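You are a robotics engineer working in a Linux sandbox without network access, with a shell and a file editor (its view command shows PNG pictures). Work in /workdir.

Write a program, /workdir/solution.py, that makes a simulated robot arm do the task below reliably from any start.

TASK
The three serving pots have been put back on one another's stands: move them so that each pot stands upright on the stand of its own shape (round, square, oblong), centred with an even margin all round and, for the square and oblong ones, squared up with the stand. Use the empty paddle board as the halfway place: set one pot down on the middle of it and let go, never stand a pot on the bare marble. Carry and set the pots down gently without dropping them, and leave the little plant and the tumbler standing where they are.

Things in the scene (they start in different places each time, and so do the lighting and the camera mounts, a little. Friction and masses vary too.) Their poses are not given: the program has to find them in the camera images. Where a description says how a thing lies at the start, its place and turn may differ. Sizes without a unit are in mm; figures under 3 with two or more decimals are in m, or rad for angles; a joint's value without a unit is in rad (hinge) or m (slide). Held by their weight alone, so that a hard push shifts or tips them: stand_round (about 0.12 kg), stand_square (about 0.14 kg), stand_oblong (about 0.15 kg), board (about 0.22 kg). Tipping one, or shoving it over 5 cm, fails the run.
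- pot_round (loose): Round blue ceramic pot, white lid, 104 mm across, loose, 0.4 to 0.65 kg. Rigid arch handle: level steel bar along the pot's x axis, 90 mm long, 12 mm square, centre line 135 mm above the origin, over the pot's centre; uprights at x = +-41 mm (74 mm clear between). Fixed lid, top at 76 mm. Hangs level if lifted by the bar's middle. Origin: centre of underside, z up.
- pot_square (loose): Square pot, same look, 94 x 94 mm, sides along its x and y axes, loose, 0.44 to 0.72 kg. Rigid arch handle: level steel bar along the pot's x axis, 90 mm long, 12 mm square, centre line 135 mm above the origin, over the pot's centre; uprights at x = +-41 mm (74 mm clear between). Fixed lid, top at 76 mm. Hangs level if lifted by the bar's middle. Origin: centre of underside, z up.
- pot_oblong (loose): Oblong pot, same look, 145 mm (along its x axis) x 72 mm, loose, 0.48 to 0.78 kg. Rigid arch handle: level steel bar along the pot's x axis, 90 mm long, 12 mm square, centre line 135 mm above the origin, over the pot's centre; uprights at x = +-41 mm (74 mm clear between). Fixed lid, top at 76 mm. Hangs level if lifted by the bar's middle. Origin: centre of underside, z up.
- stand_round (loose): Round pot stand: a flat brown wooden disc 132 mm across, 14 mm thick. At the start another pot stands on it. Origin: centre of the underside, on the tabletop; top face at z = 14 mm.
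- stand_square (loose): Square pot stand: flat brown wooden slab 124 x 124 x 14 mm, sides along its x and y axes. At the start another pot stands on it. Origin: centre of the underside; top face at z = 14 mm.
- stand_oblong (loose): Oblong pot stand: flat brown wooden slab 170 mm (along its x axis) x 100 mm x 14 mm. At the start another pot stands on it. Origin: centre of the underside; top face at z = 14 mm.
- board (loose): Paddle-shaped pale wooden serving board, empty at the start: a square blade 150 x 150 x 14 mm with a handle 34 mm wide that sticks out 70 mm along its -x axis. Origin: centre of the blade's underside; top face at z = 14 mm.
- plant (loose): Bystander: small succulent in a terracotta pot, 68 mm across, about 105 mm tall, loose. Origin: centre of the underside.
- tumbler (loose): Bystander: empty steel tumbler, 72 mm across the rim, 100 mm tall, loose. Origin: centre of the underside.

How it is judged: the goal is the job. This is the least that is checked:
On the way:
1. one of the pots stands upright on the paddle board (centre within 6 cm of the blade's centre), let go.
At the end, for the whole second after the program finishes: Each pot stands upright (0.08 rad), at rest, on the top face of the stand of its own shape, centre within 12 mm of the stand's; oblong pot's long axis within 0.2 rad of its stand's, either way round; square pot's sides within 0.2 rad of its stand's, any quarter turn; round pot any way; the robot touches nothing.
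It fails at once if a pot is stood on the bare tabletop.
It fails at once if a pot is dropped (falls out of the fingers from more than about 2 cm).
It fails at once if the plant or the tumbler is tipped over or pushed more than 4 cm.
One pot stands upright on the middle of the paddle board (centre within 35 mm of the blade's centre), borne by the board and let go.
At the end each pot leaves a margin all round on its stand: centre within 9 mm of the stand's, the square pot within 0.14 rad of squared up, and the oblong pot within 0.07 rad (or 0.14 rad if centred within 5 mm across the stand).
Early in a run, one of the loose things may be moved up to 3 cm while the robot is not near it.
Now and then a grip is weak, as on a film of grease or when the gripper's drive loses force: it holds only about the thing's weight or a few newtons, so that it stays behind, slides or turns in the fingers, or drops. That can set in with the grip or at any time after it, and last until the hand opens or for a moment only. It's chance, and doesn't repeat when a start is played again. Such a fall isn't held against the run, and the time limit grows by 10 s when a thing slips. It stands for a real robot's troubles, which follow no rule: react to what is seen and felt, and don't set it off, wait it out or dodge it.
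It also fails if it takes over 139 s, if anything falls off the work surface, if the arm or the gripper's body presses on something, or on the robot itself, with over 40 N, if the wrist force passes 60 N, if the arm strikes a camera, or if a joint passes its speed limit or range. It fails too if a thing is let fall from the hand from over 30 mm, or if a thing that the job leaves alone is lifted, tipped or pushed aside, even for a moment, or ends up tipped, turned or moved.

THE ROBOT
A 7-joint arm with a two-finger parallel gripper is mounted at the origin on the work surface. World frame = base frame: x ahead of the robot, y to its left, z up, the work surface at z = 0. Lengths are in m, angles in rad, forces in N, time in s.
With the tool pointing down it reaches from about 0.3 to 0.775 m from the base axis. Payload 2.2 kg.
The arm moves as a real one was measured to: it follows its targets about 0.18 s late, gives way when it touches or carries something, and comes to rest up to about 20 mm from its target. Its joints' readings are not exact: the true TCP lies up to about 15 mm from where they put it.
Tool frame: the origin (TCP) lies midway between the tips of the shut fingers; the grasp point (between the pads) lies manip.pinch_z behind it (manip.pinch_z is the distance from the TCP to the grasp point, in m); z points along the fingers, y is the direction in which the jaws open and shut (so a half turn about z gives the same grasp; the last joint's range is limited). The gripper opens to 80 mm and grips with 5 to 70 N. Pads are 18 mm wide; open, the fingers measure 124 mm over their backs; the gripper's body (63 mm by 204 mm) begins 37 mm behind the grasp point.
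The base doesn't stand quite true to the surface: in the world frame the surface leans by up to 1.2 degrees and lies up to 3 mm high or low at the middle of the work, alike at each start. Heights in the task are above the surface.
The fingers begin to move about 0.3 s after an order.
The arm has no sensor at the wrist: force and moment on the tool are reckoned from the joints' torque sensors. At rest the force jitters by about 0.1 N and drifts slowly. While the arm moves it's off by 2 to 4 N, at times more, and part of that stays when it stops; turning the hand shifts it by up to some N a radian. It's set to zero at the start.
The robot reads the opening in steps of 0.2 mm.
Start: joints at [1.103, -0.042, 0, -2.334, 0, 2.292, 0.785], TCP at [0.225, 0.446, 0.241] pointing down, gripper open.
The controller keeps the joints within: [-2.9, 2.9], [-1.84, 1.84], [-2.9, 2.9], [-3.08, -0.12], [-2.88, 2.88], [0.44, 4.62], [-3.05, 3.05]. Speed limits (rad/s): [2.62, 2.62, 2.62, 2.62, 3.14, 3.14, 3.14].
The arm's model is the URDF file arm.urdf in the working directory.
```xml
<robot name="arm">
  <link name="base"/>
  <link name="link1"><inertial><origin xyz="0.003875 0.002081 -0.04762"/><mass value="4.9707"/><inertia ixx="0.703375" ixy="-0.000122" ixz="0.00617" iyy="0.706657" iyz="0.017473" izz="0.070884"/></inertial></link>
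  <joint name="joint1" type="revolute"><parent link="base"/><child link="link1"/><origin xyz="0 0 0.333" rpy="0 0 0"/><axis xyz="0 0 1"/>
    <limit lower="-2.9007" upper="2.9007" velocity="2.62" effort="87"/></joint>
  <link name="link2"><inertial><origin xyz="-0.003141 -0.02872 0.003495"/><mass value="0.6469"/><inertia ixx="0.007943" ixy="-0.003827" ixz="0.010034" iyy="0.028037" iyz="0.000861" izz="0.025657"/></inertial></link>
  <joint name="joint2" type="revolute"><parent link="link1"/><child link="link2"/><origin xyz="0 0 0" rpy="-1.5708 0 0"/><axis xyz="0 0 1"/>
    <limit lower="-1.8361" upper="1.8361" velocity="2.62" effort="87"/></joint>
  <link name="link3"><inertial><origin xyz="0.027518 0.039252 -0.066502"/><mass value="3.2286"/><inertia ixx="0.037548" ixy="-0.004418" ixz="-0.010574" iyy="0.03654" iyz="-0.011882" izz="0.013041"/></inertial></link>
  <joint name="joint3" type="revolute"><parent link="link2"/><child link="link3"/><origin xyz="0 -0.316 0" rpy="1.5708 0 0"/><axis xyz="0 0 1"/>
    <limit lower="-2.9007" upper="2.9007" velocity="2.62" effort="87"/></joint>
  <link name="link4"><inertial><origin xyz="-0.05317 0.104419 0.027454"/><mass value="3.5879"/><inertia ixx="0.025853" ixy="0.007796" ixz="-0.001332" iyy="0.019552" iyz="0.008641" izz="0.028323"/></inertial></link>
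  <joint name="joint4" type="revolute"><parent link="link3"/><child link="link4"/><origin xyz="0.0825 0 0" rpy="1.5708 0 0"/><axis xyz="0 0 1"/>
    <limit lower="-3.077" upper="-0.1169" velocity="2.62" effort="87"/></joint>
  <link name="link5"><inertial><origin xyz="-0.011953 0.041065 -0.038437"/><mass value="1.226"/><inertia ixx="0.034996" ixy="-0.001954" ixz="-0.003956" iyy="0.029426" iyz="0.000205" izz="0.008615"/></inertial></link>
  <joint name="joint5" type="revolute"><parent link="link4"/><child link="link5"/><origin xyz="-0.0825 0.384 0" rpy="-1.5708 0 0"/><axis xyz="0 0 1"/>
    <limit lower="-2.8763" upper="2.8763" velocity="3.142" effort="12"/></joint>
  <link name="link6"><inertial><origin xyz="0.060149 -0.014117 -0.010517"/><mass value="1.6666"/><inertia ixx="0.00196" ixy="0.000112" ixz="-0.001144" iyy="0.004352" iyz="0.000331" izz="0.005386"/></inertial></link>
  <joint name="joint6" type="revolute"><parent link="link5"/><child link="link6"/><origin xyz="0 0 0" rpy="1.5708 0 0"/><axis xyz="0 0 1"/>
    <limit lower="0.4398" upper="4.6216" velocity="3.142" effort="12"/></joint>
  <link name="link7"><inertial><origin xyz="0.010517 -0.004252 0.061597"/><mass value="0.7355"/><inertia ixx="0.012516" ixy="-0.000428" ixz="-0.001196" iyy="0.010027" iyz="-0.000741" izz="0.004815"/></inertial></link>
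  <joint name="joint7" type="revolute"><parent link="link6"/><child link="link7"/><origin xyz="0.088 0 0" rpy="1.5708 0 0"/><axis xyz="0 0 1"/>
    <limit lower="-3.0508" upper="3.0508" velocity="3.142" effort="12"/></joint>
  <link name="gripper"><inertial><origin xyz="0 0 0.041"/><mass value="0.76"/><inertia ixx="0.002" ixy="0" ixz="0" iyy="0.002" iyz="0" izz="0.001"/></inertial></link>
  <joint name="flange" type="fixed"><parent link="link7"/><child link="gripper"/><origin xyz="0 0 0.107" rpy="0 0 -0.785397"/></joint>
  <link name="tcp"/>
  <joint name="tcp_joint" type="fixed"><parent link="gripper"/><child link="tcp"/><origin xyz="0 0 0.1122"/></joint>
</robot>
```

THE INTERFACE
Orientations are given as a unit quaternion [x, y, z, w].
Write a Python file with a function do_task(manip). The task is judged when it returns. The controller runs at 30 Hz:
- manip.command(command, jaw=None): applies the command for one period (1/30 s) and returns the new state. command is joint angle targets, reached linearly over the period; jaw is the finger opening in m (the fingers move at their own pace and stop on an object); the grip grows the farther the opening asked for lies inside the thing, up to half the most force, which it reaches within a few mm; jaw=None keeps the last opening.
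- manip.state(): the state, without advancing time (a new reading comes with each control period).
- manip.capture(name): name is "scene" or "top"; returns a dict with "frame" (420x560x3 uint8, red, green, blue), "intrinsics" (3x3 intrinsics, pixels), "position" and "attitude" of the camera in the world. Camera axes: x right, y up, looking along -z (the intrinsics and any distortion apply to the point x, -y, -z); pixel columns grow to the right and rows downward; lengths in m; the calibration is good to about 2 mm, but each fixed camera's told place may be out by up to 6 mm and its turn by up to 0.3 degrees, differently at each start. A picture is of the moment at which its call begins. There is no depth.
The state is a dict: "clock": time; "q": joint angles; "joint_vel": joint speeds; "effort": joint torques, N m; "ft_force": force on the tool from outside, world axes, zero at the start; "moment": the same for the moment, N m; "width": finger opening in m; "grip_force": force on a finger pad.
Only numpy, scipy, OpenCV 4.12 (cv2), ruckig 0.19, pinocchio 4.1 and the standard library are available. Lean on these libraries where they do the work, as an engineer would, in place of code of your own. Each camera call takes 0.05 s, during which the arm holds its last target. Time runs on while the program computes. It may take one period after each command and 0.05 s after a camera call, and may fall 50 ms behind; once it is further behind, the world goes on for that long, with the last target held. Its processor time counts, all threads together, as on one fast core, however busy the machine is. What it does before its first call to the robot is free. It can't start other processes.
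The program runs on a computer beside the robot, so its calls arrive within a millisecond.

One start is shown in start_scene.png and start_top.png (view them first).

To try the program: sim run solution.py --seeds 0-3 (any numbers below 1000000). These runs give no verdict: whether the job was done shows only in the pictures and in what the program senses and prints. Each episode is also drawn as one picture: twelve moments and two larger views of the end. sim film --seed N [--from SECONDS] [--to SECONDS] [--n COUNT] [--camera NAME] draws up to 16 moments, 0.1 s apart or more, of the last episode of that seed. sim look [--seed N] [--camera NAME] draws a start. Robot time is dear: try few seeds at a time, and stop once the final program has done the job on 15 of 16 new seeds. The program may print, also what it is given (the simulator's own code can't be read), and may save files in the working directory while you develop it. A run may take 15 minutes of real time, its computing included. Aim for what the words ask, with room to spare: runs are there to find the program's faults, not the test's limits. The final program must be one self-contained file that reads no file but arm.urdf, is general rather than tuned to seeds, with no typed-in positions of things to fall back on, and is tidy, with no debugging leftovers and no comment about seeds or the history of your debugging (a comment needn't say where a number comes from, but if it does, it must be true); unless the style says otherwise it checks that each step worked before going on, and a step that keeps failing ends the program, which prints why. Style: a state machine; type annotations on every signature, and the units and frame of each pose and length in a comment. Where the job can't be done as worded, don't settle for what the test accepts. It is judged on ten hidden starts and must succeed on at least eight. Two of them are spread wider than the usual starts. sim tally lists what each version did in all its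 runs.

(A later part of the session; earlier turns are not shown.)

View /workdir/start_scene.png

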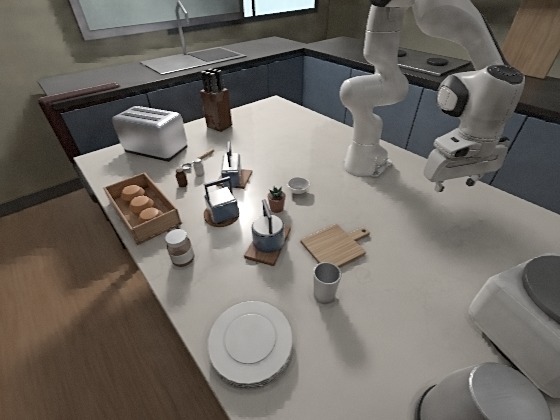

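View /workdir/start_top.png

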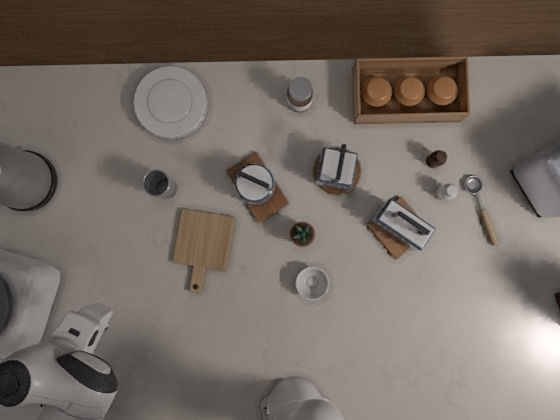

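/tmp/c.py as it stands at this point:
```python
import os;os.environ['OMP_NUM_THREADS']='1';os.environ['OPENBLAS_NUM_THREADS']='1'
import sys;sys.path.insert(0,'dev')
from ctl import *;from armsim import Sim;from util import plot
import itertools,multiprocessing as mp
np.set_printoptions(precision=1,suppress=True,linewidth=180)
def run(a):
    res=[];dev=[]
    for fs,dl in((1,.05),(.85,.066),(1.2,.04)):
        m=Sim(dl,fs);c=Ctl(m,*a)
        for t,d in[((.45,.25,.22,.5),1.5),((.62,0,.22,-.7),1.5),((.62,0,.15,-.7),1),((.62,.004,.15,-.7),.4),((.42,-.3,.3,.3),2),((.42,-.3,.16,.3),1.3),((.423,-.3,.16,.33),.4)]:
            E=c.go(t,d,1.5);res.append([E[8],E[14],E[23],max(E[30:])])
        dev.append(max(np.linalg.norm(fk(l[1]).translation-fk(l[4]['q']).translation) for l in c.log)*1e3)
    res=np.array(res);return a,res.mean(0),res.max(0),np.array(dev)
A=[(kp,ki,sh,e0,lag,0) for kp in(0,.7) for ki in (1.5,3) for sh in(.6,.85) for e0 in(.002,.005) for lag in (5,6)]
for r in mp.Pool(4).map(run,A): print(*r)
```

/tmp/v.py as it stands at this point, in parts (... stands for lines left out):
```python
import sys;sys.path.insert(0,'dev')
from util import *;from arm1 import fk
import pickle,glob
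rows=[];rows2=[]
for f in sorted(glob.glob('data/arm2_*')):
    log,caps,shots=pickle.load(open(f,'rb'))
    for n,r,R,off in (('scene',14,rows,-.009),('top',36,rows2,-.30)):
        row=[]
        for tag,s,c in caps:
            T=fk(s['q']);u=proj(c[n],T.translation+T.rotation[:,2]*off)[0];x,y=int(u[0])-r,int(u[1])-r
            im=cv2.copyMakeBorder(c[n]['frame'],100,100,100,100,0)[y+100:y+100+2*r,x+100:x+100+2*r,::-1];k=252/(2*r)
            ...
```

```bash
cd /workdir; cat > solution.py <<'E'
"""Move three serving pots onto the stands of their own shapes, by way of the paddle board.

The program is a state machine (class Job). Before every move it draws the arm back, fits models
of the pots, stands and board to both camera pictures and decides from what it sees which pot goes
where next, so a pot that slipped or stands off-centre is simply the next pot to be moved.

Units: m, rad, s, N; px for picture coordinates. A pose is a 4x4 matrix. Frames:
  base    the robot's base, in which the cameras' places are told
  table   close to the base frame, but with z = 0 on the marble and z square to it
  hand    origin at the grasp point, x along a gripped bar, y across the jaws, z up the wrist
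  own     a thing's own frame: origin at the centre of its underside, z up
  camera  x right, y down, z along the line of sight
"""
from __future__ import annotations

import itertools
from collections import Counter, deque
from collections.abc import Callable, Sequence
from dataclasses import dataclass
from enum import Enum, auto
from typing import Any

import cv2
import numpy as np
import pinocchio as pin
import ruckig
from scipy.interpolate import CubicSpline
from scipy.optimize import least_squares, linear_sum_assignment
from scipy.spatial.transform import Rotation

cv2.setNumThreads(1)

Array = np.ndarray
Poses = dict[str, Array]  # name of a thing -> its pose in the table frame


class StepFailed(Exception):
    """A step did not have the effect it was meant to have."""


# ------------------------------------------------------------------------------------ geometry

def rigid(shift: Sequence[float], rotvec: Sequence[float] = (0.0, 0.0, 0.0)) -> Array:
    """Pose from a translation (m) and a rotation vector (rad), both in the parent frame."""
    pose = np.eye(4)
    pose[:3, :3] = pin.exp3(np.array(rotvec, float))
    pose[:3, 3] = shift
    return pose


def level(xy: Sequence[float], z: float, yaw: float) -> Array:
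    """Upright pose at xy, z (m), turned by yaw (rad), in the parent frame."""
    return rigid((xy[0], xy[1], z), (0.0, 0.0, yaw))


def raised(pose: Array, height: float) -> Array:
    """The pose (table frame) moved straight up by height (m)."""
    return rigid((0.0, 0.0, height)) @ pose


def nudged(pose: Array, step: Array) -> Array:
    """The pose moved in its own frame by x, y (m), yaw (rad) and optionally z (m), roll, pitch."""
    x, y, yaw, z, roll, pitch = np.r_[step, np.zeros(6 - len(step))]
    return pose @ rigid((x, y, z), (roll, pitch, yaw))


def transform(pose: Array, points: Array) -> Array:
    """Points (m) taken from the pose's frame into its parent frame."""
    return points @ pose[:3, :3].T + pose[:3, 3]


def wrap(angle: float, period: float = 2 * np.pi) -> float:
    """The angle (rad) brought within half a period of zero."""
    return (angle + period / 2) % period - period / 2


def yaw_of(pose: Array) -> float:
    """Heading (rad) of the pose's x axis in its parent frame."""
    return float(np.arctan2(pose[1, 0], pose[0, 0]))


def bearing(pose: Array) -> float:
    """Direction (rad) in which a pose in the table frame lies from the robot's base."""
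    return float(np.arctan2(pose[1, 3], pose[0, 3]))


def apart(a: Array, b: Array) -> float:
    """Horizontal distance (m) between two poses in the table frame."""
    return float(np.linalg.norm(a[:2, 3] - b[:2, 3]))


def rectangle(length: float, width: float, centre_x: float = 0.0) -> Array:
    """Anticlockwise outline (m, own frame) of a rectangle."""
    return np.array([[1, 1], [-1, 1], [-1, -1], [1, -1]]) * [length / 2, width / 2] + [centre_x, 0]


def circle(diameter: float) -> Array:
    """Anticlockwise outline (m, own frame) of a circle."""
    angles = np.linspace(0, 2 * np.pi, 32, endpoint=False)
    return np.c_[np.cos(angles), np.sin(angles)] * diameter / 2


class Prism:
    """An upright convex part of a thing. All lengths and points in m, in the thing's own frame."""

    def __init__(self, outline: Array, bottom: float, top: float, look: str) -> None:
        self.outline, self.bottom, self.top, self.look = outline, bottom, top, look
        self.sides = np.roll(outline, -1, axis=0) - outline
        self.lengths = np.linalg.norm(self.sides, axis=1)
        outward = np.c_[self.sides[:, 1], -self.sides[:, 0]] / self.lengths[:, None]
        self.normals = np.r_[np.pad(outward, ((0, 0), (0, 1))), [[0, 0, 1], [0, 0, -1]]]
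        self.offsets = np.r_[np.sum(outward * outline, axis=1), top, -bottom]

    def outside(self, xy: Array) -> Array:
        """How far (m) points lie beyond the outline; negative inside it."""
        return (xy @ self.normals[:-2, :2].T - self.offsets[:-2]).max(axis=-1)

    def hides(self, points: Array, eye: Array, margin: float) -> Array:
        """Which of the points the prism, grown by margin, hides from the eye."""
        near = points @ self.normals.T - self.offsets - margin
        far = self.normals @ eye - self.offsets - margin
        with np.errstate(divide="ignore", invalid="ignore"):
            crossing = near / (near - far)
        enters = np.where((near > 0) & (far <= 0), crossing, 0).max(axis=1)
        leaves = np.where((near <= 0) & (far > 0), crossing, 1).min(axis=1)
        return (enters < leaves) & ~((near > 0) & (far > 0)).any(axis=1)

    def contour(self, eye: Array, spacing: float) -> tuple[Array, Array]:
        """Points on the silhouette seen from an eye above, and their anticlockwise tangents."""
        facing = (self.normals @ eye > self.offsets)[:-2]
        points, tangents = [], []
        for i, (corner, side, length) in enumerate(zip(self.outline, self.sides, self.lengths)):
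            count = max(1, round(length / spacing))
            xy = corner + (np.arange(count)[:, None] + 0.5) / count * side
            points.append(np.c_[xy, np.full(count, self.bottom if facing[i] else self.top)])
            tangents.append(np.tile([*side / length, 0], (count, 1)))
            if facing[i] != facing[i - 1] and self.top - self.bottom > 3 * spacing:
                z = np.arange(self.bottom + spacing, self.top - spacing / 2, spacing)
                points.append(np.c_[np.tile(corner, (len(z), 1)), z])
                tangents.append(np.tile([0, 0, -1 if facing[i] else 1], (len(z), 1)))
        return np.vstack(points), np.vstack(tangents)


# -------------------------------------------------------------------------------------- things

# Heights in m, each in its thing's own frame.
SLAB_TOP = 0.014  # top face of a stand or the board
WALL_TOP = 0.070  # top of a pot's blue wall
LID_TOP = 0.076
BAR_CENTRE = 0.135


def pot_model(wall: Array, lid: Array) -> list[Prism]:
    """Wall, lid, bar and uprights of a pot with the given outlines (m, own frame)."""
    uprights = [Prism(rectangle(0.008, 0.012, x), LID_TOP, BAR_CENTRE - 0.006, "dark")
                for x in (-0.041, 0.041)]
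    return [Prism(wall, 0.0, WALL_TOP, "blue"), Prism(lid, WALL_TOP, LID_TOP, "white"),
            Prism(rectangle(0.090, 0.012), BAR_CENTRE - 0.006, BAR_CENTRE + 0.006, "dark"),
            *uprights]


MODELS = {  # sizes in m, own frames
    "pot_round": pot_model(circle(0.104), circle(0.092)),
    "pot_square": pot_model(rectangle(0.094, 0.094), rectangle(0.082, 0.082)),
    "pot_oblong": pot_model(rectangle(0.145, 0.072), rectangle(0.133, 0.060)),
    "stand_round": [Prism(circle(0.132), 0.0, SLAB_TOP, "brown")],
    "stand_square": [Prism(rectangle(0.124, 0.124), 0.0, SLAB_TOP, "brown")],
    "stand_oblong": [Prism(rectangle(0.170, 0.100), 0.0, SLAB_TOP, "brown")],
    "board": [Prism(rectangle(0.150, 0.150), 0.0, SLAB_TOP, "pale"),
              Prism(rectangle(0.070, 0.034, -0.110), 0.0, SLAB_TOP, "pale")],
}
HOME = {f"pot_{shape}": f"stand_{shape}" for shape in ("round", "square", "oblong")}
POTS, STANDS = list(HOME), list(HOME.values())
SLABS = [*STANDS, "board"]
# The turn (rad) after which a slab offers the same seat again; a round one always does.
SEAT_PERIOD = {"stand_square": np.pi / 2, "stand_oblong": np.pi, "board": np.pi / 2}
# The turn (rad) after which a thing looks the same again, where that is not half a turn.
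LOOK_PERIOD = {"stand_round": 0.01, "stand_square": np.pi / 2, "board": 2 * np.pi}


def resting_on(pot: str, poses: Poses) -> str | None:
    """The slab that has the pot's centre well inside its top face, if there is one."""
    for slab in SLABS:
        centre = transform(np.linalg.inv(poses[slab]), poses[pot][:3, 3])  # m, slab's own frame
        if MODELS[slab][0].outside(centre[:2]) < -0.008:
            return slab
    return None


# -------------------------------------------------------------------------------------- vision

CAMERAS = ("top", "scene")
CAMERA_WEIGHTS = (1.0, 0.5)  # say of each camera in a thing's pose
EDGE_BIAS = {"brown": 0.35, "pale": 0.1, "blue": 0.7, "dark": 0.6, "white": 0.1}  # px, inward
# Plan views are grids over the work area: rows along x, columns along y (m, table frame).
CELL = 0.003
PLAN_XY = np.stack(np.meshgrid(np.arange(0.12, 0.89, CELL), np.arange(-0.66, 0.66, CELL),
                               indexing="ij"), axis=-1)
PLAN_PAD = 56  # cells
DIRECTIONS = 16
REACH = 0.80  # m from the base axis within which things are looked for


def told_pose(shot: dict[str, Any]) -> Array:
    """The camera's pose in the base frame as it is told with a picture."""
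    rotvec = Rotation.from_quat(shot["attitude"]).as_rotvec()
    return rigid(shot["position"], rotvec) @ np.diag([1.0, -1.0, -1.0, 1.0])


class View:
    """One picture, as maps in which each look of surface is brighter than its surroundings."""

    def __init__(self, shot: dict[str, Any], pose: Array) -> None:
        self.intrinsics = shot["intrinsics"]  # px
        self.pose = pose  # camera in the table frame
        rgb = shot["frame"].astype(np.float32)
        self.grey = cv2.cvtColor(rgb, cv2.COLOR_RGB2GRAY)
        smooth = cv2.GaussianBlur(self.grey, (0, 0), 1.5) + 10
        warmth = rgb[..., 0] - rgb[..., 2]
        # Most of the work area is marble, which sets the exposure and the white balance.
        exposure = np.median(self.plan(smooth, 0.0)[::8, ::8])
        tint = np.median(self.plan(warmth / smooth, 0.0)[::8, ::8])
        warmth = 3 * (warmth - tint * smooth) / np.sqrt(smooth * exposure)
        light = 1.5 * np.sqrt(cv2.GaussianBlur(self.grey, (0, 0), 0.6) / exposure)
        self.maps = {"brown": warmth, "pale": warmth, "blue": -warmth,
                     "white": light, "dark": -light}
        self.edge_plans: dict[tuple[str, float], list[Array]] = {}

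    def project(self, points: Array) -> Array:
        """Pixels of points given in m in the table frame."""
        rays = (points - self.pose[:3, 3]) @ self.pose[:3, :3] @ self.intrinsics.T
        return rays[:, :2] / rays[:, 2:]

    def eye(self, pose: Array) -> Array:
        """The camera's place (m) in the own frame of a thing with that pose (table frame)."""
        return (self.pose[:3, 3] - pose[:3, 3]) @ pose[:3, :3]

    def sample(self, look: str, pixels: Array) -> Array:
        """A look's map read at a two-dimensional array of pixels."""
        return cv2.remap(self.maps[look], pixels.astype(np.float32), None, cv2.INTER_CUBIC,
                         borderMode=cv2.BORDER_REPLICATE)

    def plan(self, image: Array, z: float) -> Array:
        """The image as a plan view of the level plane at height z (m, table frame)."""
        x, y = PLAN_XY[0, 0]
        plane = np.array([[0, CELL, x], [CELL, 0, y], [0, 0, z], [0, 0, 1]])
        return cv2.warpPerspective(image, self.intrinsics @ np.linalg.inv(self.pose)[:3] @ plane,
                                   PLAN_XY.shape[1::-1], borderMode=cv2.BORDER_REPLICATE,
                                   flags=cv2.INTER_LINEAR | cv2.WARP_INVERSE_MAP)

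    def edge_plan(self, look: str, z: float) -> list[Array]:
        """Per direction, a padded plan at height z (m) of how surely the look ends there."""
        if (look, z) not in self.edge_plans:
            image = self.plan(self.maps[look], z)
            fall_x = cv2.Sobel(image, -1, 0, 1, scale=-0.125)
            fall_y = cv2.Sobel(image, -1, 1, 0, scale=-0.125)
            steepest, plans = np.hypot(fall_x, fall_y), []
            for angle in np.arange(DIRECTIONS) * 2 * np.pi / DIRECTIONS:
                fall = fall_x * float(np.cos(angle)) + fall_y * float(np.sin(angle))
                sure = np.where(fall > 0.88 * steepest, fall ** 2 / (fall ** 2 + 0.05 ** 2), 0)
                plans.append(np.pad((sure + cv2.dilate(sure, None)) / 2, PLAN_PAD))
            self.edge_plans[look, z] = plans
        return self.edge_plans[look, z]


def search(top: View, name: str, centre: Array, radius: float) -> tuple[Array, Array]:
    """Plans of the best outline score, and of its yaw (rad), for a thing within radius (m) of
    centre (m, table frame). Pots are taken to stand at the height of a slab."""
    z, parts = (SLAB_TOP, MODELS[name][1:3]) if name in POTS else (0.0, MODELS[name])
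    allowed = np.linalg.norm(PLAN_XY - centre, axis=-1) < radius
    col, row, cols, rows = cv2.boundingRect(allowed.astype(np.uint8))
    yaws = np.arange(0, LOOK_PERIOD.get(name, np.pi), np.radians(5))
    votes, voters = np.zeros((len(yaws), rows, cols), np.float32), 0
    for part in parts:
        plans = top.edge_plan(part.look, z + part.top)
        points, tangents = part.contour(np.r_[part.outline.mean(axis=0), 1.0], 0.011)
        outward = np.arctan2(-tangents[:, 0], tangents[:, 1])
        voters += len(points)
        for tally, yaw in zip(votes, yaws):
            cells = np.round(transform(level((0, 0), 0, yaw), points)[:, :2] / CELL).astype(int)
            directions = np.round((outward + yaw) * DIRECTIONS / (2 * np.pi)).astype(int)
            for (i, j), direction in zip(cells + [row + PLAN_PAD, col + PLAN_PAD], directions):
                tally += plans[direction % DIRECTIONS][i:i + rows, j:j + cols]
    score, best_yaw = np.zeros((2, *allowed.shape))
    score[row:row + rows, col:col + cols] = votes.max(axis=0) / voters
    best_yaw[row:row + rows, col:col + cols] = yaws[votes.argmax(axis=0)]
    return score * allowed, best_yaw


def best_near(found: tuple[Array, Array], centre: Array, radius: float,
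              z: float) -> tuple[float, Array]:
    """Best score of a search within radius (m) of centre, and its pose at height z (m);
    all in the table frame."""
    score = found[0] * (np.linalg.norm(PLAN_XY - centre, axis=-1) < radius)
    cell = np.unravel_index(score.argmax(), score.shape)
    return float(score[cell]), level(PLAN_XY[cell], z, found[1][cell])


def share_out(names: list[str], options: list[list[tuple[float, Array]]]) -> Poses:
    """Give each name its own site; options[name][site] is a score and a pose (table frame)."""
    rows, sites = linear_sum_assignment([[score for score, _ in row] for row in options], True)
    return {names[row]: options[row][site][1] for row, site in zip(rows, sites)}


def find_pots(top: View) -> Poses:
    """Rough poses of the pots, wherever they stand within reach."""
    found = [search(top, pot, np.zeros(2), REACH) for pot in POTS]
    likely, sites = np.max([score for score, _ in found], axis=0), []
    for _ in range(len(POTS) + 2):
        sites.append(PLAN_XY[np.unravel_index(likely.argmax(), likely.shape)])
        likely[np.linalg.norm(PLAN_XY - sites[-1], axis=-1) < 0.07] = 0
    return share_out(POTS, [[best_near(plans, site, 0.03, SLAB_TOP) for site in sites]
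                            for plans in found])


def find_slab(top: View, slab: str, centre: Array, radius: float) -> tuple[float, Array]:
    """Score and rough pose of a slab within radius (m) of centre (m); table frame."""
    return best_near(search(top, slab, centre, radius), centre, radius, 0.0)


@dataclass
class Edges:
    """Points on a model's contour and where a picture shows them."""
    points: Array  # m, own frame
    pixels: Array  # px
    normals: Array  # outward unit vectors in the picture
    looks: Array

    def misfit(self, view: View, pose: Array) -> Array:
        """Distances (px) across the edges, were the model at that pose (table frame)."""
        return np.sum((view.project(transform(pose, self.points)) - self.pixels) * self.normals, 1)

    def snapped(self, view: View, reach: float) -> Edges:
        """The points that have a real edge within reach (px), moved onto the steepest one."""
        step = 0.25  # px
        offsets = np.arange(-reach - 3 * step, reach + 3.5 * step, step)
        profiles = np.zeros((len(self.points), len(offsets)))
        for look in set(self.looks):
            mine = self.looks == look
            lines = self.pixels[mine, None] + offsets[:, None] * self.normals[mine, None]
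            profiles[mine] = view.sample(look, lines)
        fall = profiles[:, :-4] - profiles[:, 4:]
        at = fall[:, 1:-1].argmax(axis=1) + 1
        before, peak, after = (fall[np.arange(len(at)), at + k] for k in (-1, 0, 1))
        real = (peak > 0.05) & (peak >= before) & (peak >= after)
        vertex = (before - after) / np.minimum(2 * (before - 2 * peak + after), -1e-6)
        shift = offsets[at + 2] + step * vertex + [EDGE_BIAS[look] for look in self.looks]
        pixels = self.pixels + shift[:, None] * self.normals
        return Edges(self.points[real], pixels[real], self.normals[real], self.looks[real])


def projected(view: View, pose: Array, points: Array, tangents: Array, looks: Array) -> Edges:
    """Contour points (m, own frame) of a model at a pose (table frame) as the view should show
    them, thinned where they crowd closer than about a pixel."""
    pixels = view.project(transform(pose, points))
    along = view.project(transform(pose, points + 0.005 * tangents)) - pixels
    length = np.linalg.norm(along, axis=1)
    keep = np.diff(np.floor(np.cumsum(np.r_[0, np.minimum(length, 1)]))) > 0
    normals = np.c_[-along[:, 1], along[:, 0]][keep] / length[keep, None]
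    return Edges(points[keep], pixels[keep], normals, looks[keep])


def expected_edges(view: View, name: str, poses: Poses) -> Edges:
    """The edges of a thing that no modelled part hides from the view."""
    pose, rows = poses[name], []
    neighbours = [other for other in poses if other != name and other in POTS
                  and apart(poses[other], pose) < 0.4]
    for part in MODELS[name]:
        points, tangents = part.contour(view.eye(pose), 0.005)
        hidden = np.zeros(len(points), bool)
        for blocker in MODELS[name]:
            if blocker is not part and (blocker.top >= part.top or blocker.look == part.look):
                margin = 0.004 if blocker.look == "dark" else 0.0005  # m
                hidden |= blocker.hides(points, view.eye(pose), margin)
        for other in neighbours:
            theirs = transform(np.linalg.inv(poses[other]) @ pose, points)
            for blocker in MODELS[other]:
                hidden |= blocker.hides(theirs, view.eye(poses[other]), 0.004)
        if part.look == "blue":  # the rim is too thin to show in colour
            hidden |= points[:, 2] > WALL_TOP - 0.008
        if part.look == "white":  # the lid stands out only where the rim shows beyond it
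            rim = points[:, :2] + 0.003 * np.c_[tangents[:, 1], -tangents[:, 0]]
            hidden |= part.hides(np.c_[rim, np.full(len(rim), WALL_TOP)], view.eye(pose), 0.0)
        rows.append((points[~hidden], tangents[~hidden], np.full(np.sum(~hidden), part.look)))
    return projected(view, pose, *map(np.concatenate, zip(*rows)))


def softened(misfit: Array, scale: float = 0.5) -> Array:
    """Residuals (px) whose squares grow only linearly beyond scale (px)."""
    return misfit / (1 + (misfit / scale) ** 2) ** 0.25


def minimise(residuals: Callable[[Array], Array], start: Array) -> Array:
    """The parameters, from start on, with the least sum of squared residuals."""
    return start + least_squares(lambda step: residuals(start + step), np.zeros(len(start)),
                                 method="lm", xtol=1e-3, ftol=1e-4).x


def agreement(view: View, name: str, poses: Poses) -> float:
    """The share of a thing's expected edges that the view shows within a pixel."""
    expected = expected_edges(view, name, poses)
    misfit = expected.snapped(view, 1.5).misfit(view, poses[name])
    return float(np.sum(np.abs(misfit) < 1.0)) / max(len(expected.points), 20)


def refined(views: Sequence[View], name: str, poses: Poses, free: bool = False) -> Array:
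    """The thing's pose (table frame) fitted to the views; its height and tilt too if free."""
    spread = np.array([0.02, 0.02, 0.3, 0.02, 0.2, 0.2])[:6 if free else 3]  # m and rad
    pose = poses[name]

    def residuals(step: Array) -> Array:
        trial = nudged(pose, step)
        return np.concatenate([step / spread] + [
            weight * softened(seen.misfit(view, trial), reach / 3)
            for view, seen, weight in zip(views, edges, CAMERA_WEIGHTS)])

    for reach in (6.0, 5.0, 4.0, 3.0, 2.0, 1.5) if free else (3.0, 2.0, 1.5):  # px
        edges = [expected_edges(view, name, {**poses, name: pose}).snapped(view, reach)
                 for view in views]
        pose = nudged(pose, minimise(residuals, np.zeros(len(spread))))
    return pose


def first_sight(top: View) -> Poses:
    """Poses of all things at the start, when each stand lies under one of the pots."""
    poses = find_pots(top)
    poses |= share_out(STANDS, [[find_slab(top, stand, poses[pot][:2, 3], 0.05) for pot in POTS]
                                for stand in STANDS])
    poses["board"] = find_slab(top, "board", np.zeros(2), REACH)[1]
    for name in poses:
        poses[name] = refined([top], name, poses)
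    return poses


def next_sight(views: Sequence[View], earlier: Poses) -> Poses:
    """Poses of all things, given that the slabs lie within 50 mm of their earlier ones."""
    top = views[0]
    poses = earlier | find_pots(top)
    for slab in SLABS:
        starts = (earlier[slab], find_slab(top, slab, earlier[slab][:2, 3], 0.05)[1])
        fits = [refined(views, slab, {**poses, slab: start}) for start in starts]
        kept, found = (agreement(top, slab, {**poses, slab: fit}) for fit in fits)
        poses[slab] = fits[1] if found > kept + 0.1 else fits[0]
    for pot in POTS:
        poses[pot] = refined(views, pot, poses, free=resting_on(pot, poses) is None)
    return poses


def clutter_plan(top: View) -> Array:
    """Plan view that is 1 where something other than plain marble shows."""
    shade = np.log(cv2.GaussianBlur(top.grey, (0, 0), 0.8) + 10)
    slope = np.hypot(cv2.Sobel(shade, -1, 1, 0), cv2.Sobel(shade, -1, 0, 1)) / 8
    busy = ((slope > 0.03) | (np.abs(top.maps["brown"]) > 0.25)).astype(np.float32)
    solid = cv2.morphologyEx(busy, cv2.MORPH_CLOSE, np.ones((5, 5)))
    # Opening removes the thin outlines of shadows.
    return top.plan(cv2.morphologyEx(solid, cv2.MORPH_OPEN, np.ones((7, 7))), 0.03)


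# --------------------------------------------------------------------------------- calibration

# Marks on the arm, measured in pictures of it (m and rad): the dark cap on the wrist, with its
# pose in link6's frame, and the dark tips of the shut fingers, in a frame at the TCP with z up.
CAP = Prism(circle(0.0693), -0.001, 0.0, "dark")
CAP_MOUNT = rigid((0.0857, 0.0748, 0.0), (-np.pi / 2, 0, 0)) @ rigid((0, 0, 0), (0, 0.17, 0))
TIPS = Prism(rectangle(0.018, 0.0217), 0.0004, 0.018, "dark")
HALF_TURN_X = np.diag([1.0, -1.0, -1.0, 1.0])


class Rig:
    """Where the cameras, the table and the arm truly are, as corrections to what is told."""

    # Expected size of the corrections (m and rad): each camera's place and turn, the table's
    # height and lean, and the offsets of the joints' readings.
    SPREAD = np.r_[np.repeat([0.003, 0.0025] * 2, 3), 0.002, 0.012, 0.012, [0.012] * 6, 0.001]

    def __init__(self, told: Sequence[Array], pinch: float) -> None:
        self.model = pin.buildModelFromUrdf("arm.urdf")
        self.data = self.model.createData()
        self.told = told  # the cameras' poses in the base frame
        self.grasp_point = rigid((0.0, 0.0, pinch))  # hand frame in the z-up frame at the TCP
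        self.correct(np.zeros(len(self.SPREAD)))

    def correct(self, values: Array) -> None:
        """Adopt corrections laid out like SPREAD."""
        self.values, self.joint_offsets = values, values[15:]
        middle = np.array([0.5, 0.0, 0.0])  # m, base frame: the middle of the work
        table = rigid(middle + [0, 0, values[12]], (*values[13:15], 0.0)) @ rigid(-middle)
        self.base = np.linalg.inv(table)  # base frame in the table frame
        self.cameras = [self.base @ told @ rigid(error[:3], error[3:])  # in the table frame
                        for told, error in zip(self.told, values[:12].reshape(2, 6))]

    def link(self, name: str, q: Array) -> Array:
        """A link's pose in the table frame when the joints read q (rad)."""
        pin.framesForwardKinematics(self.model, self.data, q + self.joint_offsets)
        return self.base @ self.data.oMf[self.model.getFrameId(name)].homogeneous

    def jacobian(self, name: str, q: Array) -> Array:
        """A link's Jacobian in the base frame's axes when the joints read q (rad)."""
        return pin.computeFrameJacobian(self.model, self.data, q + self.joint_offsets,
                                        self.model.getFrameId(name), pin.LOCAL_WORLD_ALIGNED)

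    def marks(self, q: Array) -> tuple[Array, Array]:
        """Poses of the cap and the fingertips in the table frame when the joints read q (rad)."""
        return self.link("link6", q) @ CAP_MOUNT, self.link("tcp", q) @ HALF_TURN_X

    def hand(self, q: Array) -> Array:
        """The hand's pose in the table frame when the joints read q (rad)."""
        return self.link("tcp", q) @ HALF_TURN_X @ self.grasp_point

    def joints(self, hand: Array, q: Array) -> Array:
        """Joint readings (rad) near q that give the hand that pose (table frame), with the elbow
        and the wrist kept near the arm's upright plane."""
        goal = hand @ np.linalg.inv(HALF_TURN_X @ self.grasp_point)
        weights = np.array([1.0, 1.0, 1.0, 0.1, 0.1, 0.1])
        posture = np.diag([0.0, 0.0, 0.03, 0.0, 0.01, 0.0, 0.0])
        for _ in range(20):
            tcp = self.link("tcp", q)
            error = np.r_[goal[:3, 3] - tcp[:3, 3], pin.log3(goal[:3, :3] @ tcp[:3, :3].T)]
            rows = weights[:, None] * self.jacobian("tcp", q)
            step = np.linalg.solve(rows.T @ rows + posture ** 2 + 1e-6 * np.eye(7),
                                   rows.T @ (weights * error) - posture ** 2 @ q)
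            q = q + step
            if np.abs(step).max() < 1e-4:
                break
        room = np.minimum(q - self.model.lowerPositionLimit, self.model.upperPositionLimit - q)
        if np.linalg.norm(error[:3]) > 0.001 or room.min() < 0.05:
            raise StepFailed(f"the hand cannot reach {np.round(hand[:3, 3], 3)} m")
        return q


def spot_mark(view: View, mark: Prism, pose: Array, reach: float) -> Edges:
    """Edges of a mark within reach (px) of where its pose (table frame) would put it."""
    points, tangents = mark.contour(view.eye(pose), 0.002)
    low = points[:, 2] < 0.012  # m; the fingertips' upper faces may gleam
    edges = projected(view, pose, points[low], tangents[low], np.full(np.sum(low), mark.look))
    steps = np.arange(-reach, reach + 0.1, 0.5)
    trials = edges.pixels + np.stack(np.meshgrid(steps, steps), axis=-1).reshape(-1, 1, 2)
    fall = (view.sample(mark.look, trials - edges.normals)
            - view.sample(mark.look, trials + edges.normals))
    edges.pixels = trials[np.clip(fall, 0, 0.4).mean(axis=1).argmax()]
    return edges.snapped(view, 1.5)


def adjust(rig: Rig, views: Sequence[View], poses: Poses,
           sightings: Sequence[tuple[Array, list[Edges]]]) -> float:
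    """Fit the rig and the things' poses together to the things' edges in both views and to
    sightings of the marks (joint readings, edges per camera). Returns the typical misfit (px)
    of the worst sighting of the cap."""
    known = len(rig.SPREAD)

    def residuals(values: Array) -> Array:
        rig.correct(values[:known])
        for view, camera in zip(views, rig.cameras):
            view.pose = camera
        rows = [values[:known] / rig.SPREAD, values[known:] / 0.1]
        for name, step in zip(poses, values[known:].reshape(-1, 3)):
            trial = nudged(poses[name], step)
            rows += [softened(seen.misfit(view, trial), reach / 3)
                     for view, seen in zip(views, edges[name])]
        for q, marks in sightings:
            rows += [softened(seen.misfit(view, pose), reach / 3)
                     for view, seen, pose in zip(views, marks, rig.marks(q))]
        return np.concatenate(rows)

    for reach in (6.0, 3.0, 1.5):  # px; the poses come from the top view, so it fits already
        edges = {name: [expected_edges(view, name, poses).snapped(view, far)
                        for view, far in zip(views, (1.5, reach))] for name in poses}
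        best = minimise(residuals, np.r_[rig.values, np.zeros(3 * len(poses))])
        residuals(best)
        poses.update({name: nudged(poses[name], step)
                      for name, step in zip(poses, best[known:].reshape(-1, 3))})
    return max(float(np.median(np.abs(marks[0].misfit(views[0], rig.marks(q)[0]))))
               for q, marks in sightings)


# -------------------------------------------------------------------------------------- motion

PERIOD = 1 / 30  # s
# Limits on the hand's speed (m/s), acceleration (m/s2) and jerk (m/s3) along a path.
BRISK, GENTLE, CREEP = (0.45, 1.2, 6.0), (0.28, 0.6, 2.5), (0.02, 0.2, 2.0)
JOINT_SPEED = 1.5  # rad/s
PATH_SHARES = np.linspace(0, 1, 25)  # where along a path its waypoints lie


def twist(hand: Array) -> float:
    """Roughly the last joint's angle (rad) for a hand pose in the table frame."""
    return wrap(bearing(hand) + np.pi / 4 - yaw_of(hand))


def facing(xy: Array, z: float, turn: float) -> Array:
    """Upright hand pose at xy, z (m, table frame) with the given twist (rad)."""
    return level(xy, z, np.arctan2(xy[1], xy[0]) + np.pi / 4 - turn)


def polar(radius: Array | float, angle: Array | float) -> Array:
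    """xy (m, table frame) at a radius (m) and bearing (rad) from the robot's base."""
    return np.stack([radius * np.cos(angle), radius * np.sin(angle)], axis=-1)


def arc(start: Array, end: Array) -> Array:
    """Waypoints (m, table frame) between two poses, swinging round the robot's base."""
    ends = [(np.linalg.norm(pose[:2, 3]), bearing(pose)) for pose in (start, end)]
    return polar(*np.linspace(*ends, len(PATH_SHARES)).T)


def clearest_route(start: Array, end: Array, hazard: Array) -> Array:
    """Waypoints (m, table frame) of the smooth curve between two poses that spends the least
    length over a plan of hazards."""
    chord = end[:2, 3] - start[:2, 3]
    sideways = np.array([-chord[1], chord[0]])  # m; swerves are shares of this
    swerves = np.array(list(itertools.product(
        np.linspace(-0.5, 0.5, 21), np.linspace(-0.2, 0.2, 9), np.linspace(-0.1, 0.1, 5))))
    waves = np.sin(np.pi * np.outer([1, 2, 3], PATH_SHARES))
    routes = arc(start, end) + (swerves @ waves)[..., None] * sideways
    cells = np.round((routes - PLAN_XY[0, 0]) / CELL).astype(int)
    rows, cols = np.moveaxis(np.clip(cells, 0, np.array(hazard.shape) - 1), -1, 0)
    steps = np.linalg.norm(np.gradient(routes, axis=1), axis=-1)
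    radii = np.linalg.norm(routes, axis=-1)
    overreach = np.maximum(np.maximum(0.33 - radii, radii - 0.73), 0)  # m
    cost = np.sum(steps * (0.15 + hazard[rows, cols] + 100 * overreach), axis=1)
    return routes[cost.argmin()]


class Arm:
    """Makes the soft, lagging, sticky arm follow paths, and senses through the hand."""

    # The arm's servo, as estimated from test motions: springs in the joints (N m/rad) and at the
    # flange (N/m, N m/rad), friction in the joints (N m), and its lag in periods.
    JOINT_SPRINGS = np.diag([40.0, 30.0, 50.0, 25.0, 35.0, 25.0, 10.0])
    FLANGE_SPRINGS = np.diag([400.0] * 3 + [15.0] * 3)
    FRICTION = np.array([0.7, 1.05, 0.8, 0.9, 0.55, 0.57, 0.47])
    LAG = 6

    def __init__(self, manip: Any, rig: Rig) -> None:
        self.manip, self.rig = manip, rig
        self.state = manip.state()
        self.target = self.state["q"]  # rad
        self.due = deque([self.target] * self.LAG, maxlen=self.LAG)  # rad; oldest target first
        self.trim = np.zeros(7)  # N m, integral of the error
        self.load = self.borne = 0.0  # N, weight to be borne and the part of it ramped in
        self.jaw: float | None = None  # m
        self.lifts = deque([0.0] * 8, maxlen=8)  # N, latest upward forces on the hand

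    def hand(self) -> Array:
        """Where the hand is (table frame)."""
        return self.rig.hand(self.state["q"])

    def aim(self) -> Array:
        """Where the hand is meant to be (table frame)."""
        return self.rig.hand(self.target)

    def lift(self, periods: int = 8) -> float:
        """Upward force on the hand (N, base frame), averaged over the latest periods."""
        return float(np.mean(list(self.lifts)[-periods:]))

    def step(self, target: Array) -> None:
        """Steer for the joint readings target (rad) for one period."""
        speed, error = (target - self.target) / PERIOD, self.due[0] - self.state["q"]
        self.target = target
        self.due.append(target)
        self.borne += np.clip(self.load - self.borne, -0.6, 0.6)
        flange = self.rig.jacobian("gripper", target)
        stiffness = self.JOINT_SPRINGS + flange.T @ self.FLANGE_SPRINGS @ flange
        gain = 2.5 / (1 + (np.abs(speed).max() / 0.15) ** 2)  # 1/s; fades out in fast moves
        self.trim += gain * PERIOD * stiffness @ np.clip(error, -0.01, 0.01)
        self.trim = np.clip(self.trim, -5 * self.FRICTION, 5 * self.FRICTION)
        torque = (self.trim + self.borne * flange[2]
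                  + 0.8 * self.FRICTION * np.tanh(speed / 0.01 + error / 0.002))
        command = target + 0.7 * np.clip(error, -0.05, 0.05) + np.linalg.solve(stiffness, torque)
        self.state = self.manip.command(command, self.jaw)
        self.lifts.append(self.state["ft_force"][2])

    def wait(self, seconds: float, until: Callable[[], bool] | None = None) -> bool:
        """Hold the target for that long (s), or until the condition holds; returns if it did."""
        for _ in range(round(seconds / PERIOD)):
            self.step(self.target)
            if until is not None and until():
                return True
        return False

    def halt(self) -> None:
        """Make the place where the arm is its target."""
        self.target = self.state["q"]
        self.due.extend([self.target] * self.LAG)

    def arrived(self) -> bool:
        """Whether the hand is within 1.2 mm of its aim."""
        return bool(np.linalg.norm(self.hand()[:3, 3] - self.aim()[:3, 3]) < 0.0012)

    def move(self, goal: Array, limits: Sequence[float], route: Array | None = None,
             until: Callable[[], bool] | None = None) -> bool:
        """Move the hand to a pose over route (m), both in the table frame. The move is cut short
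        when the condition holds; returns whether it was."""
        start = self.aim()
        ends = [np.r_[pose[2, 3], twist(pose), -pose[1, 2], pose[0, 2]] for pose in (start, goal)]
        route = arc(start, goal) if route is None else route
        waypoints, places = [self.target], [start[:3, 3]]
        for xy, (z, turn, *lean) in zip(route[1:], np.linspace(*ends, len(route))[1:]):
            pose = facing(xy, z, turn)
            pose[:3, :3] = pin.exp3(np.r_[lean, 0.0]) @ pose[:3, :3]
            waypoints.append(self.rig.joints(pose, waypoints[-1]))
            places.append(pose[:3, 3])
        # Stretches count as longer (m) wherever a joint would otherwise turn too fast.
        lengths = np.maximum(np.linalg.norm(np.diff(places, axis=0), axis=1),
                             np.abs(np.diff(waypoints, axis=0)).max(1) * limits[0] / JOINT_SPEED)
        along = np.cumsum(np.r_[0, lengths + 1e-6])
        path = CubicSpline(along, waypoints)
        request, timing = ruckig.InputParameter(1), ruckig.Trajectory(1)
        request.target_position = [along[-1]]
        request.max_velocity, request.max_acceleration, request.max_jerk = ([x] for x in limits)
        ruckig.Ruckig(1).calculate(request, timing)
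        for time in np.arange(PERIOD, timing.duration + PERIOD, PERIOD):
            self.step(path(timing.at_time(min(time, timing.duration))[0][0]))
            if until is not None and until():
                return True
        return False


# ----------------------------------------------------------------------------------------- job

# Heights of the grasp point (m, table frame).
HOVER_Z = 0.225  # the empty hand clears the handles
CARRY_Z = 0.310  # a carried pot clears the handles
PARK_Z = 0.260
PARK_RADIUS = 0.32  # m from the base axis; here the arm hides nothing from the cameras
# Radius (m) and bearing (rad) of the places where the arm shows itself to the cameras.
SHOW_PLACES = ((0.50, 0.65), (0.66, 0.10), (0.52, -0.60), (PARK_RADIUS, -0.20))
BITE = 0.002  # m by which the grasp point goes below the bar's centre line
OPEN = 0.056  # m between the fingers
BAR_GRIPPED = (0.008, 0.016)  # m between the fingers
FIRM_GRIP = 20.0  # N
TYPICAL_WEIGHT = 5.8  # N
# A pot is seated when it is this close (m) to its slab's centre and this square (rad) with it.
SEATED_OFFSET, SEATED_TURN = 0.004, 0.035
BOARD_OFFSET = 0.012  # m
TIME_LIMIT, MOVE_TIME = 139.0, 16.0  # s allowed in all, and needed for one more move
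ATTEMPTS = 4  # failures of one step that end the program


class State(Enum):
    CALIBRATE = auto()
    SURVEY = auto()
    CHOOSE = auto()
    APPROACH = auto()
    GRIP = auto()
    LIFT = auto()
    CARRY = auto()
    SET_DOWN = auto()
    RELEASE = auto()
    DONE = auto()
    FAILED = auto()


class Job:
    """The state machine. Each state's method does one step, checks it and names the next state."""

    def __init__(self, manip: Any) -> None:
        self.manip = manip
        self.rig = Rig([told_pose(manip.capture(name)) for name in CAMERAS], manip.pinch_z)
        self.arm = Arm(manip, self.rig)
        self.poses: Poses = {}
        self.views: list[View] = []  # of the latest survey
        self.pot = self.slab = ""  # the move under way
        self.released_on = ""  # the slab on which a pot was let go since the previous survey
        self.board_used = False
        self.doubted: Array | None = None  # pose (table frame) of a pot that seemed to have moved
        self.pot_in_hand = np.eye(4)  # pot's pose in the hand frame
        self.empty_lift = 0.0  # N, upward force that the empty hand reads
        self.weight = 0.0  # N, of the pot in the hand
        self.failures: Counter[tuple[State, str]] = Counter()

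    def run(self) -> None:
        """Step through the states until the job is done or a step keeps failing."""
        steps = {State.CALIBRATE: self.calibrate, State.SURVEY: self.survey,
                 State.CHOOSE: self.choose, State.APPROACH: self.approach, State.GRIP: self.grip,
                 State.LIFT: self.lift, State.CARRY: self.carry, State.SET_DOWN: self.set_down,
                 State.RELEASE: self.release}
        state = State.CALIBRATE
        while state in steps:
            try:
                state = steps[state]()
            except StepFailed as why:
                state = self.recover(state, str(why))

    def recover(self, state: State, why: str) -> State:
        """After a failed step: free the hand without dropping anything, then look again."""
        self.say(f"{state.name} failed: {why}")
        self.failures[state, self.pot] += 1
        if state in (State.LIFT, State.CARRY, State.SET_DOWN) and self.holding():
            self.put_back()
        self.let_go()
        if state is State.CHOOSE or self.failures[state, self.pot] >= ATTEMPTS:
            self.say(f"giving up at {state.name}: {why}")
            return State.FAILED
        return State.CALIBRATE if state is State.CALIBRATE else State.SURVEY

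    # -- states

    def calibrate(self) -> State:
        """Find the things, then show the arm's marks to the cameras and fit the rig to it all."""
        views = self.look()
        self.poses = first_sight(views[0])
        self.arm.jaw, sightings = 0.0, []
        for radius, angle in SHOW_PLACES:
            xy = polar(radius, angle)
            towards = self.rig.cameras[1][:2, 3] - xy  # so the scene camera sees both fingers
            self.arm.move(level(xy, HOVER_Z, np.arctan2(towards[1], towards[0])), BRISK)
            self.arm.wait(0.35)
            q = self.arm.state["q"]
            sightings.append((q, [spot_mark(*mark) for mark in
                                  zip(self.look(), (CAP, TIPS), self.rig.marks(q), (15, 7))]))
        if min(len(marks[0].points) for _, marks in sightings) < 40:
            raise StepFailed("the top camera does not show the cap on the wrist")
        misfit = adjust(self.rig, views, self.poses, sightings)
        if misfit > 0.8:
            raise StepFailed(f"the arm's model misses the pictures by {misfit:.1f} px")
        return State.SURVEY

    def survey(self) -> State:
        """With the arm out of the way, measure where every pot and slab is."""
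        self.arm.jaw = OPEN
        hand = self.arm.aim()
        if np.linalg.norm(hand[:2, 3]) > PARK_RADIUS + 0.01:
            self.arm.move(facing(polar(PARK_RADIUS, bearing(hand)), PARK_Z,
                                 np.clip(twist(hand), -0.8, 0.8)), BRISK)
        self.arm.wait(0.25)
        self.views = self.look()
        poses = next_sight(self.views, self.poses)
        for name in poses:
            if agreement(self.views[0], name, poses) < (0.55 if name in POTS else 0.35):
                raise StepFailed(f"{name} is not to be seen standing upright within reach")
        self.poses = poses
        return State.CHOOSE

    def choose(self) -> State:
        """Judge the arrangement and pick the next pot to move and the slab it goes to."""
        under = {pot: resting_on(pot, self.poses) for pot in POTS}
        on_board = [pot for pot in POTS if under[pot] == "board"]
        if on_board and self.released_on == "board":
            self.board_used |= self.seat_error(on_board[0], "board")[0] < BOARD_OFFSET
        self.released_on = ""
        astray = [pot for pot in POTS if under[pot] is None]
        misplaced = [pot for pot in POTS if under[pot] != HOME[pot]]
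        if self.board_used:
            moves = [(pot, HOME[pot]) for pot in misplaced if self.vacant(HOME[pot], pot)]
        else:
            moves = []
        if astray:  # off the marble first: home if that can be, else onto any slab
            pot = astray[0]
            moves = [move for move in moves if move[0] == pot] or [
                (pot, slab) for slab in reversed(SLABS) if self.vacant(slab, pot)]
        elif misplaced and not moves:
            moves = [(pot, "board") for pot in sorted(misplaced, key=self.detour)
                     if self.vacant("board", pot)]
        elif not misplaced:
            moves = [(pot, HOME[pot]) for pot in sorted(POTS, key=self.unseated, reverse=True)
                     if self.unseated(pot) > 1]
        report = ", ".join("{} {:.1f} mm and {:.3f} rad off".format(
            pot, *np.multiply(self.seat_error(pot, HOME[pot]), (1000, 1)))
            if under[pot] == HOME[pot] else f"{pot} on {under[pot] or 'no slab'}" for pot in POTS)
        if not moves and not misplaced:
            self.say(f"done: {report}")
            return State.DONE
        if not moves:
            raise StepFailed(f"no slab is free: {report}")
        if not misplaced and self.manip.state()["clock"] > TIME_LIMIT - MOVE_TIME:
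            raise StepFailed(f"no time is left to seat the pots better: {report}")
        self.pot, self.slab = moves[0]
        if under[self.pot] == self.slab:
            self.failures[State.CHOOSE, self.pot] += 1
            if self.failures[State.CHOOSE, self.pot] >= ATTEMPTS:
                raise StepFailed(f"{self.pot} keeps ending up off-centre: {report}")
        self.say(f"{report}; taking {self.pot} to {self.slab}")
        return State.APPROACH

    def approach(self) -> State:
        """Bring the open fingers down on either side of the middle of the bar."""
        arm, pose = self.arm, self.poses[self.pot]
        grasps = [pose @ level((0, 0), BAR_CENTRE - BITE, yaw) for yaw in (0.0, np.pi)]
        grasp = grasps[np.argmin([abs(twist(grasp)) for grasp in grasps])]
        arm.move(grasp @ rigid((0, 0, HOVER_Z - grasp[2, 3])), BRISK)
        arm.wait(0.25)
        if self.seems_moved():
            raise StepFailed(f"{self.pot} seems to have moved since the survey")
        resting = arm.lift()

        def bumped() -> bool:
            return arm.lift(2) > resting + 6.0

        if arm.move(grasp, GENTLE, until=bumped):
            arm.halt()
            raise StepFailed(f"the hand met something on its way down to {self.pot}")
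        arm.wait(0.2)
        arm.wait(0.8, until=arm.arrived)
        if np.linalg.norm(arm.hand()[:3, 3] - grasp[:3, 3]) > 0.005:
            arm.halt()
            raise StepFailed(f"the hand stopped short of the bar of {self.pot}")
        return State.GRIP

    def grip(self) -> State:
        """Shut the fingers on the bar and note how the pot sits in the hand."""
        arm = self.arm
        arm.jaw = 0.0
        arm.wait(0.3)
        self.empty_lift = arm.lift()
        held = np.linalg.inv(arm.hand()) @ self.poses[self.pot]
        if not arm.wait(1.0, until=self.holding_firmly):
            raise StepFailed(f"no firm grip on {self.pot}: {arm.state['width'] * 1000:.1f} mm, "
                             f"{arm.state['grip_force']:.1f} N")
        arm.wait(0.1)
        # The jaws centre the bar and square it with the hand.
        self.pot_in_hand = level((held[0, 3], 0.0), held[2, 3], 0.0 if held[0, 0] > 0 else np.pi)
        return State.LIFT

    def lift(self) -> State:
        """Take the pot a little way up and check that its weight came along."""
        arm = self.arm
        arm.load = TYPICAL_WEIGHT
        arm.move(raised(arm.aim(), 0.018), (0.04, *GENTLE[1:]), until=self.lost)
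        arm.wait(0.4, until=self.lost)
        self.weight = self.empty_lift - arm.lift(5)
        if self.lost() or self.weight < 2.0:
            raise StepFailed(f"{self.pot} stayed behind")
        if not self.holding_firmly():
            raise StepFailed(f"the grip on {self.pot} has weakened")
        arm.load = self.weight
        return State.CARRY

    def carry(self) -> State:
        """Carry the pot to just above its seat, over as little as possible on the way."""
        arm = self.arm
        here, there = arm.aim(), raised(self.seat(), 0.016)
        legs = [(there, None)]
        if apart(here, there) > 0.03 or resting_on(self.pot, self.poses) != self.slab:
            over = [level(pose[:2, 3], CARRY_Z, yaw_of(pose)) for pose in (here, there)]
            legs = [(over[0], None), (over[1], clearest_route(*over, self.hazard_plan())), *legs]
        for goal, route in legs:
            if arm.move(goal, GENTLE, route, until=self.lost):
                raise StepFailed(f"{self.pot} slipped out of the fingers")
        return State.SET_DOWN

    def set_down(self) -> State:
        """Lower the pot until its slab bears it."""
        seat = self.seat()
        self.arm.wait(0.3, until=self.lost)
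        if not self.touch_down(seat):
            raise StepFailed(f"{self.pot} slipped out of the fingers" if self.lost()
                             else f"{self.slab} did not take the weight of {self.pot}")
        return State.RELEASE

    def release(self) -> State:
        """Let the pot go; the next survey shows how it stands."""
        self.let_go()
        if self.arm.state["width"] < OPEN - 0.01:
            raise StepFailed("the fingers did not open")
        self.released_on = self.slab
        return State.SURVEY

    # -- actions that states share

    def say(self, text: str) -> None:
        """Print a line of the log."""
        print(f"[{self.manip.state()['clock']:5.1f} s] {text}")

    def look(self) -> list[View]:
        """A fresh view from each camera."""
        shots = [self.manip.capture(name) for name in CAMERAS]
        return [View(shot, pose) for shot, pose in zip(shots, self.rig.cameras)]

    def touch_down(self, seat: Array) -> bool:
        """Creep down to the hand pose seat (table frame), and a little further if need be, until
        the pot's weight leaves the hand; returns whether it did with the pot still held."""
        arm = self.arm

        def borne() -> bool:
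            near = arm.hand()[2, 3] < seat[2, 3] + 0.014
            return self.lost() or (near and arm.lift(3) > hanging + 0.5 * self.weight)

        hanging = arm.lift()
        if not arm.move(raised(seat, -0.02), CREEP, until=borne) or self.lost():
            return False
        arm.halt()
        arm.load = 0.0
        arm.wait(0.2)
        return True

    def put_back(self) -> None:
        """Lower a pot that is still in the hand onto the place it was taken from."""
        arm = self.arm
        origin = self.poses[self.pot] @ np.linalg.inv(self.pot_in_hand)  # hand, table frame
        if apart(arm.aim(), origin) > 0.03:
            for pose in (arm.aim(), origin):
                arm.move(level(pose[:2, 3], CARRY_Z, yaw_of(pose)), GENTLE, until=self.lost)
        if arm.aim()[2, 3] > origin[2, 3] + 0.02:
            arm.move(raised(origin, 0.016), GENTLE, until=self.lost)
            arm.wait(0.3)
        self.touch_down(origin)

    def let_go(self) -> None:
        """Open the fingers and rise clear of the handles."""
        arm = self.arm

        def clear() -> bool:
            return arm.state["width"] > OPEN - 0.015

        arm.load, arm.jaw = 0.0, OPEN
        arm.wait(1.5, until=clear)
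        hand = arm.aim()
        if hand[2, 3] < HOVER_Z - 0.005:
            arm.move(hand @ rigid((0, 0, HOVER_Z - hand[2, 3])), BRISK)

    # -- judgements

    def holding(self) -> bool:
        """Whether the bar is between the fingers."""
        return BAR_GRIPPED[0] < self.arm.state["width"] < BAR_GRIPPED[1]

    def holding_firmly(self) -> bool:
        """Whether the bar is between the fingers and they press on it as they should."""
        return self.holding() and self.arm.state["grip_force"] > FIRM_GRIP

    def lost(self) -> bool:
        """Whether the fingers have shut on nothing."""
        return self.arm.state["width"] < BAR_GRIPPED[0]

    def seems_moved(self) -> bool:
        """Whether the scene camera no longer shows the pot where the survey did. A doubt that a
        further survey has already put to rest is not raised again."""
        pose = self.poses[self.pot]
        if self.doubted is not None and apart(self.doubted, pose) < 0.003:
            return False
        view = View(self.manip.capture(CAMERAS[1]), self.rig.cameras[1])
        before, now = (agreement(seen, self.pot, self.poses) for seen in (self.views[1], view))
        self.doubted = pose if now < 0.6 * before else None
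        return self.doubted is not None

    def vacant(self, slab: str, mover: str) -> bool:
        """Whether no pot but the mover is on the slab or in the way of a pot set on it."""
        return all(apart(self.poses[pot], self.poses[slab]) > 0.11 for pot in POTS if pot != mover)

    def detour(self, pot: str) -> float:
        """Extra distance (m) that the pot travels if it goes home by way of the board."""
        start, board, home = (self.poses[name] for name in (pot, "board", HOME[pot]))
        return apart(start, board) + apart(board, home) - apart(start, home)

    def seat_error(self, pot: str, slab: str) -> tuple[float, float]:
        """How far (m) the pot is from the slab's centre and how far (rad) from square with it."""
        turn = yaw_of(self.poses[pot]) - yaw_of(self.poses[slab])
        askew = abs(wrap(turn, SEAT_PERIOD[slab])) if slab in SEAT_PERIOD else 0.0
        return apart(self.poses[pot], self.poses[slab]), askew

    def unseated(self, pot: str) -> float:
        """The pot's error on its own stand as a multiple of what counts as seated."""
        offset, askew = self.seat_error(pot, HOME[pot])
        return max(offset / SEATED_OFFSET, askew / SEATED_TURN)

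    def seat(self) -> Array:
        """The hand pose (table frame) that seats the held pot with the least twist of the wrist."""
        slab, now = self.poses[self.slab], twist(self.arm.aim())
        if self.slab in SEAT_PERIOD and self.pot != "pot_round":
            yaws = yaw_of(slab) + np.arange(0, 2 * np.pi, SEAT_PERIOD[self.slab])
        else:
            yaws = [yaw_of(facing(slab[:2, 3], 0.0, now) @ self.pot_in_hand)]
        hands = [level(slab[:2, 3], SLAB_TOP, yaw) @ np.linalg.inv(self.pot_in_hand)
                 for yaw in yaws]
        return hands[np.argmin([abs(twist(hand) - now) + 10 * (abs(twist(hand)) > 2.7)
                                for hand in hands])]

    def hazard_plan(self) -> Array:
        """Plan view of how badly the carried pot would land were it to slip out there."""
        hazard = clutter_plan(self.views[0])
        for name in (*SLABS, *POTS):
            local = (PLAN_XY - self.poses[name][:2, 3]) @ self.poses[name][:2, :2]
            near = np.linalg.norm(local, axis=-1) < 0.17
            beyond = np.full(near.shape, np.inf)  # m outside the thing's outline
            beyond[near] = np.min([part.outside(local[near]) for part in MODELS[name]], axis=0)
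            if name in SLABS or name == self.pot:
                hazard[beyond < 0.02] = 0.2
            else:
                hazard[beyond < 0.0] = 1.0
        size = 2 * round(0.06 / CELL) + 1  # cells across a falling pot
        footprint = cv2.getStructuringElement(cv2.MORPH_ELLIPSE, (size, size))
        return cv2.GaussianBlur(cv2.dilate(hazard, footprint), (0, 0), 0.015 / CELL)


def do_task(manip: Any) -> None:
    """Put each pot on the stand of its own shape."""
    Job(manip).run()
E
cat > /tmp/o.py <<'E'
import os;os.environ['OMP_NUM_THREADS']='1';os.environ['OPENBLAS_NUM_THREADS']='1'
import sys;sys.path.insert(0,'.')
from solution import *
import pickle,glob,time
np.set_printoptions(precision=1,suppress=True,linewidth=180)
OFF=np.array([-0.15,5.88,6.75,-5.12,20.75,-19.34,0])*1e-3
for f in sorted(glob.glob('data/arm2_*')):
    log,caps,shots=pickle.load(open(f,'rb'));R=[]
    for full in(1,0):
        rig=Rig([told_pose(shots[n]) for n in CAMERAS],.0088);t0=time.time()
        views=[View(shots[n],p) for n,p in zip(CAMERAS,rig.cameras)];poses=first_sight(views[0]);t1=time.time()
        S=[(s['q'],[spot_mark(View(c[n],p),m,mp,r) for n,p,m,mp,r in zip(CAMERAS,rig.cameras,(CAP,TIPS),rig.marks(s['q']),(15,7))]) for tag,s,c in (caps if full else [caps[i] for i in(0,2,3,4)])];t2=time.time()
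        m=adjust(rig,views,poses,S);t3=time.time()
        p2=next_sight(views,poses);t4=time.time()
        Q=[s['q'] for _,s,_ in caps];R.append(np.array([rig.joints(raised(p2[n],.135)@level((0,0),0,-yaw_of(p2[n])+.5),Q[2]) for n in POTS]))
        print(np.diff([t0,t1,t2,t3,t4])*10,'m%.2f'%m,rig.values[12:]*1e3,'touch %.1f'%(1e3*(rig.marks(Q[-1])[1][2,3]-SLAB_TOP)),[len(e.points) for _,s in S for e in s][:8],np.array([agreement(views[0],n,p2) for n in p2])*100)
    print('   diff',np.array([rig.hand(a)[:3,3]-rig.hand(b)[:3,3] for a,b in zip(*R)]).ravel()*1e3)
E
python3 /tmp/o.py
```

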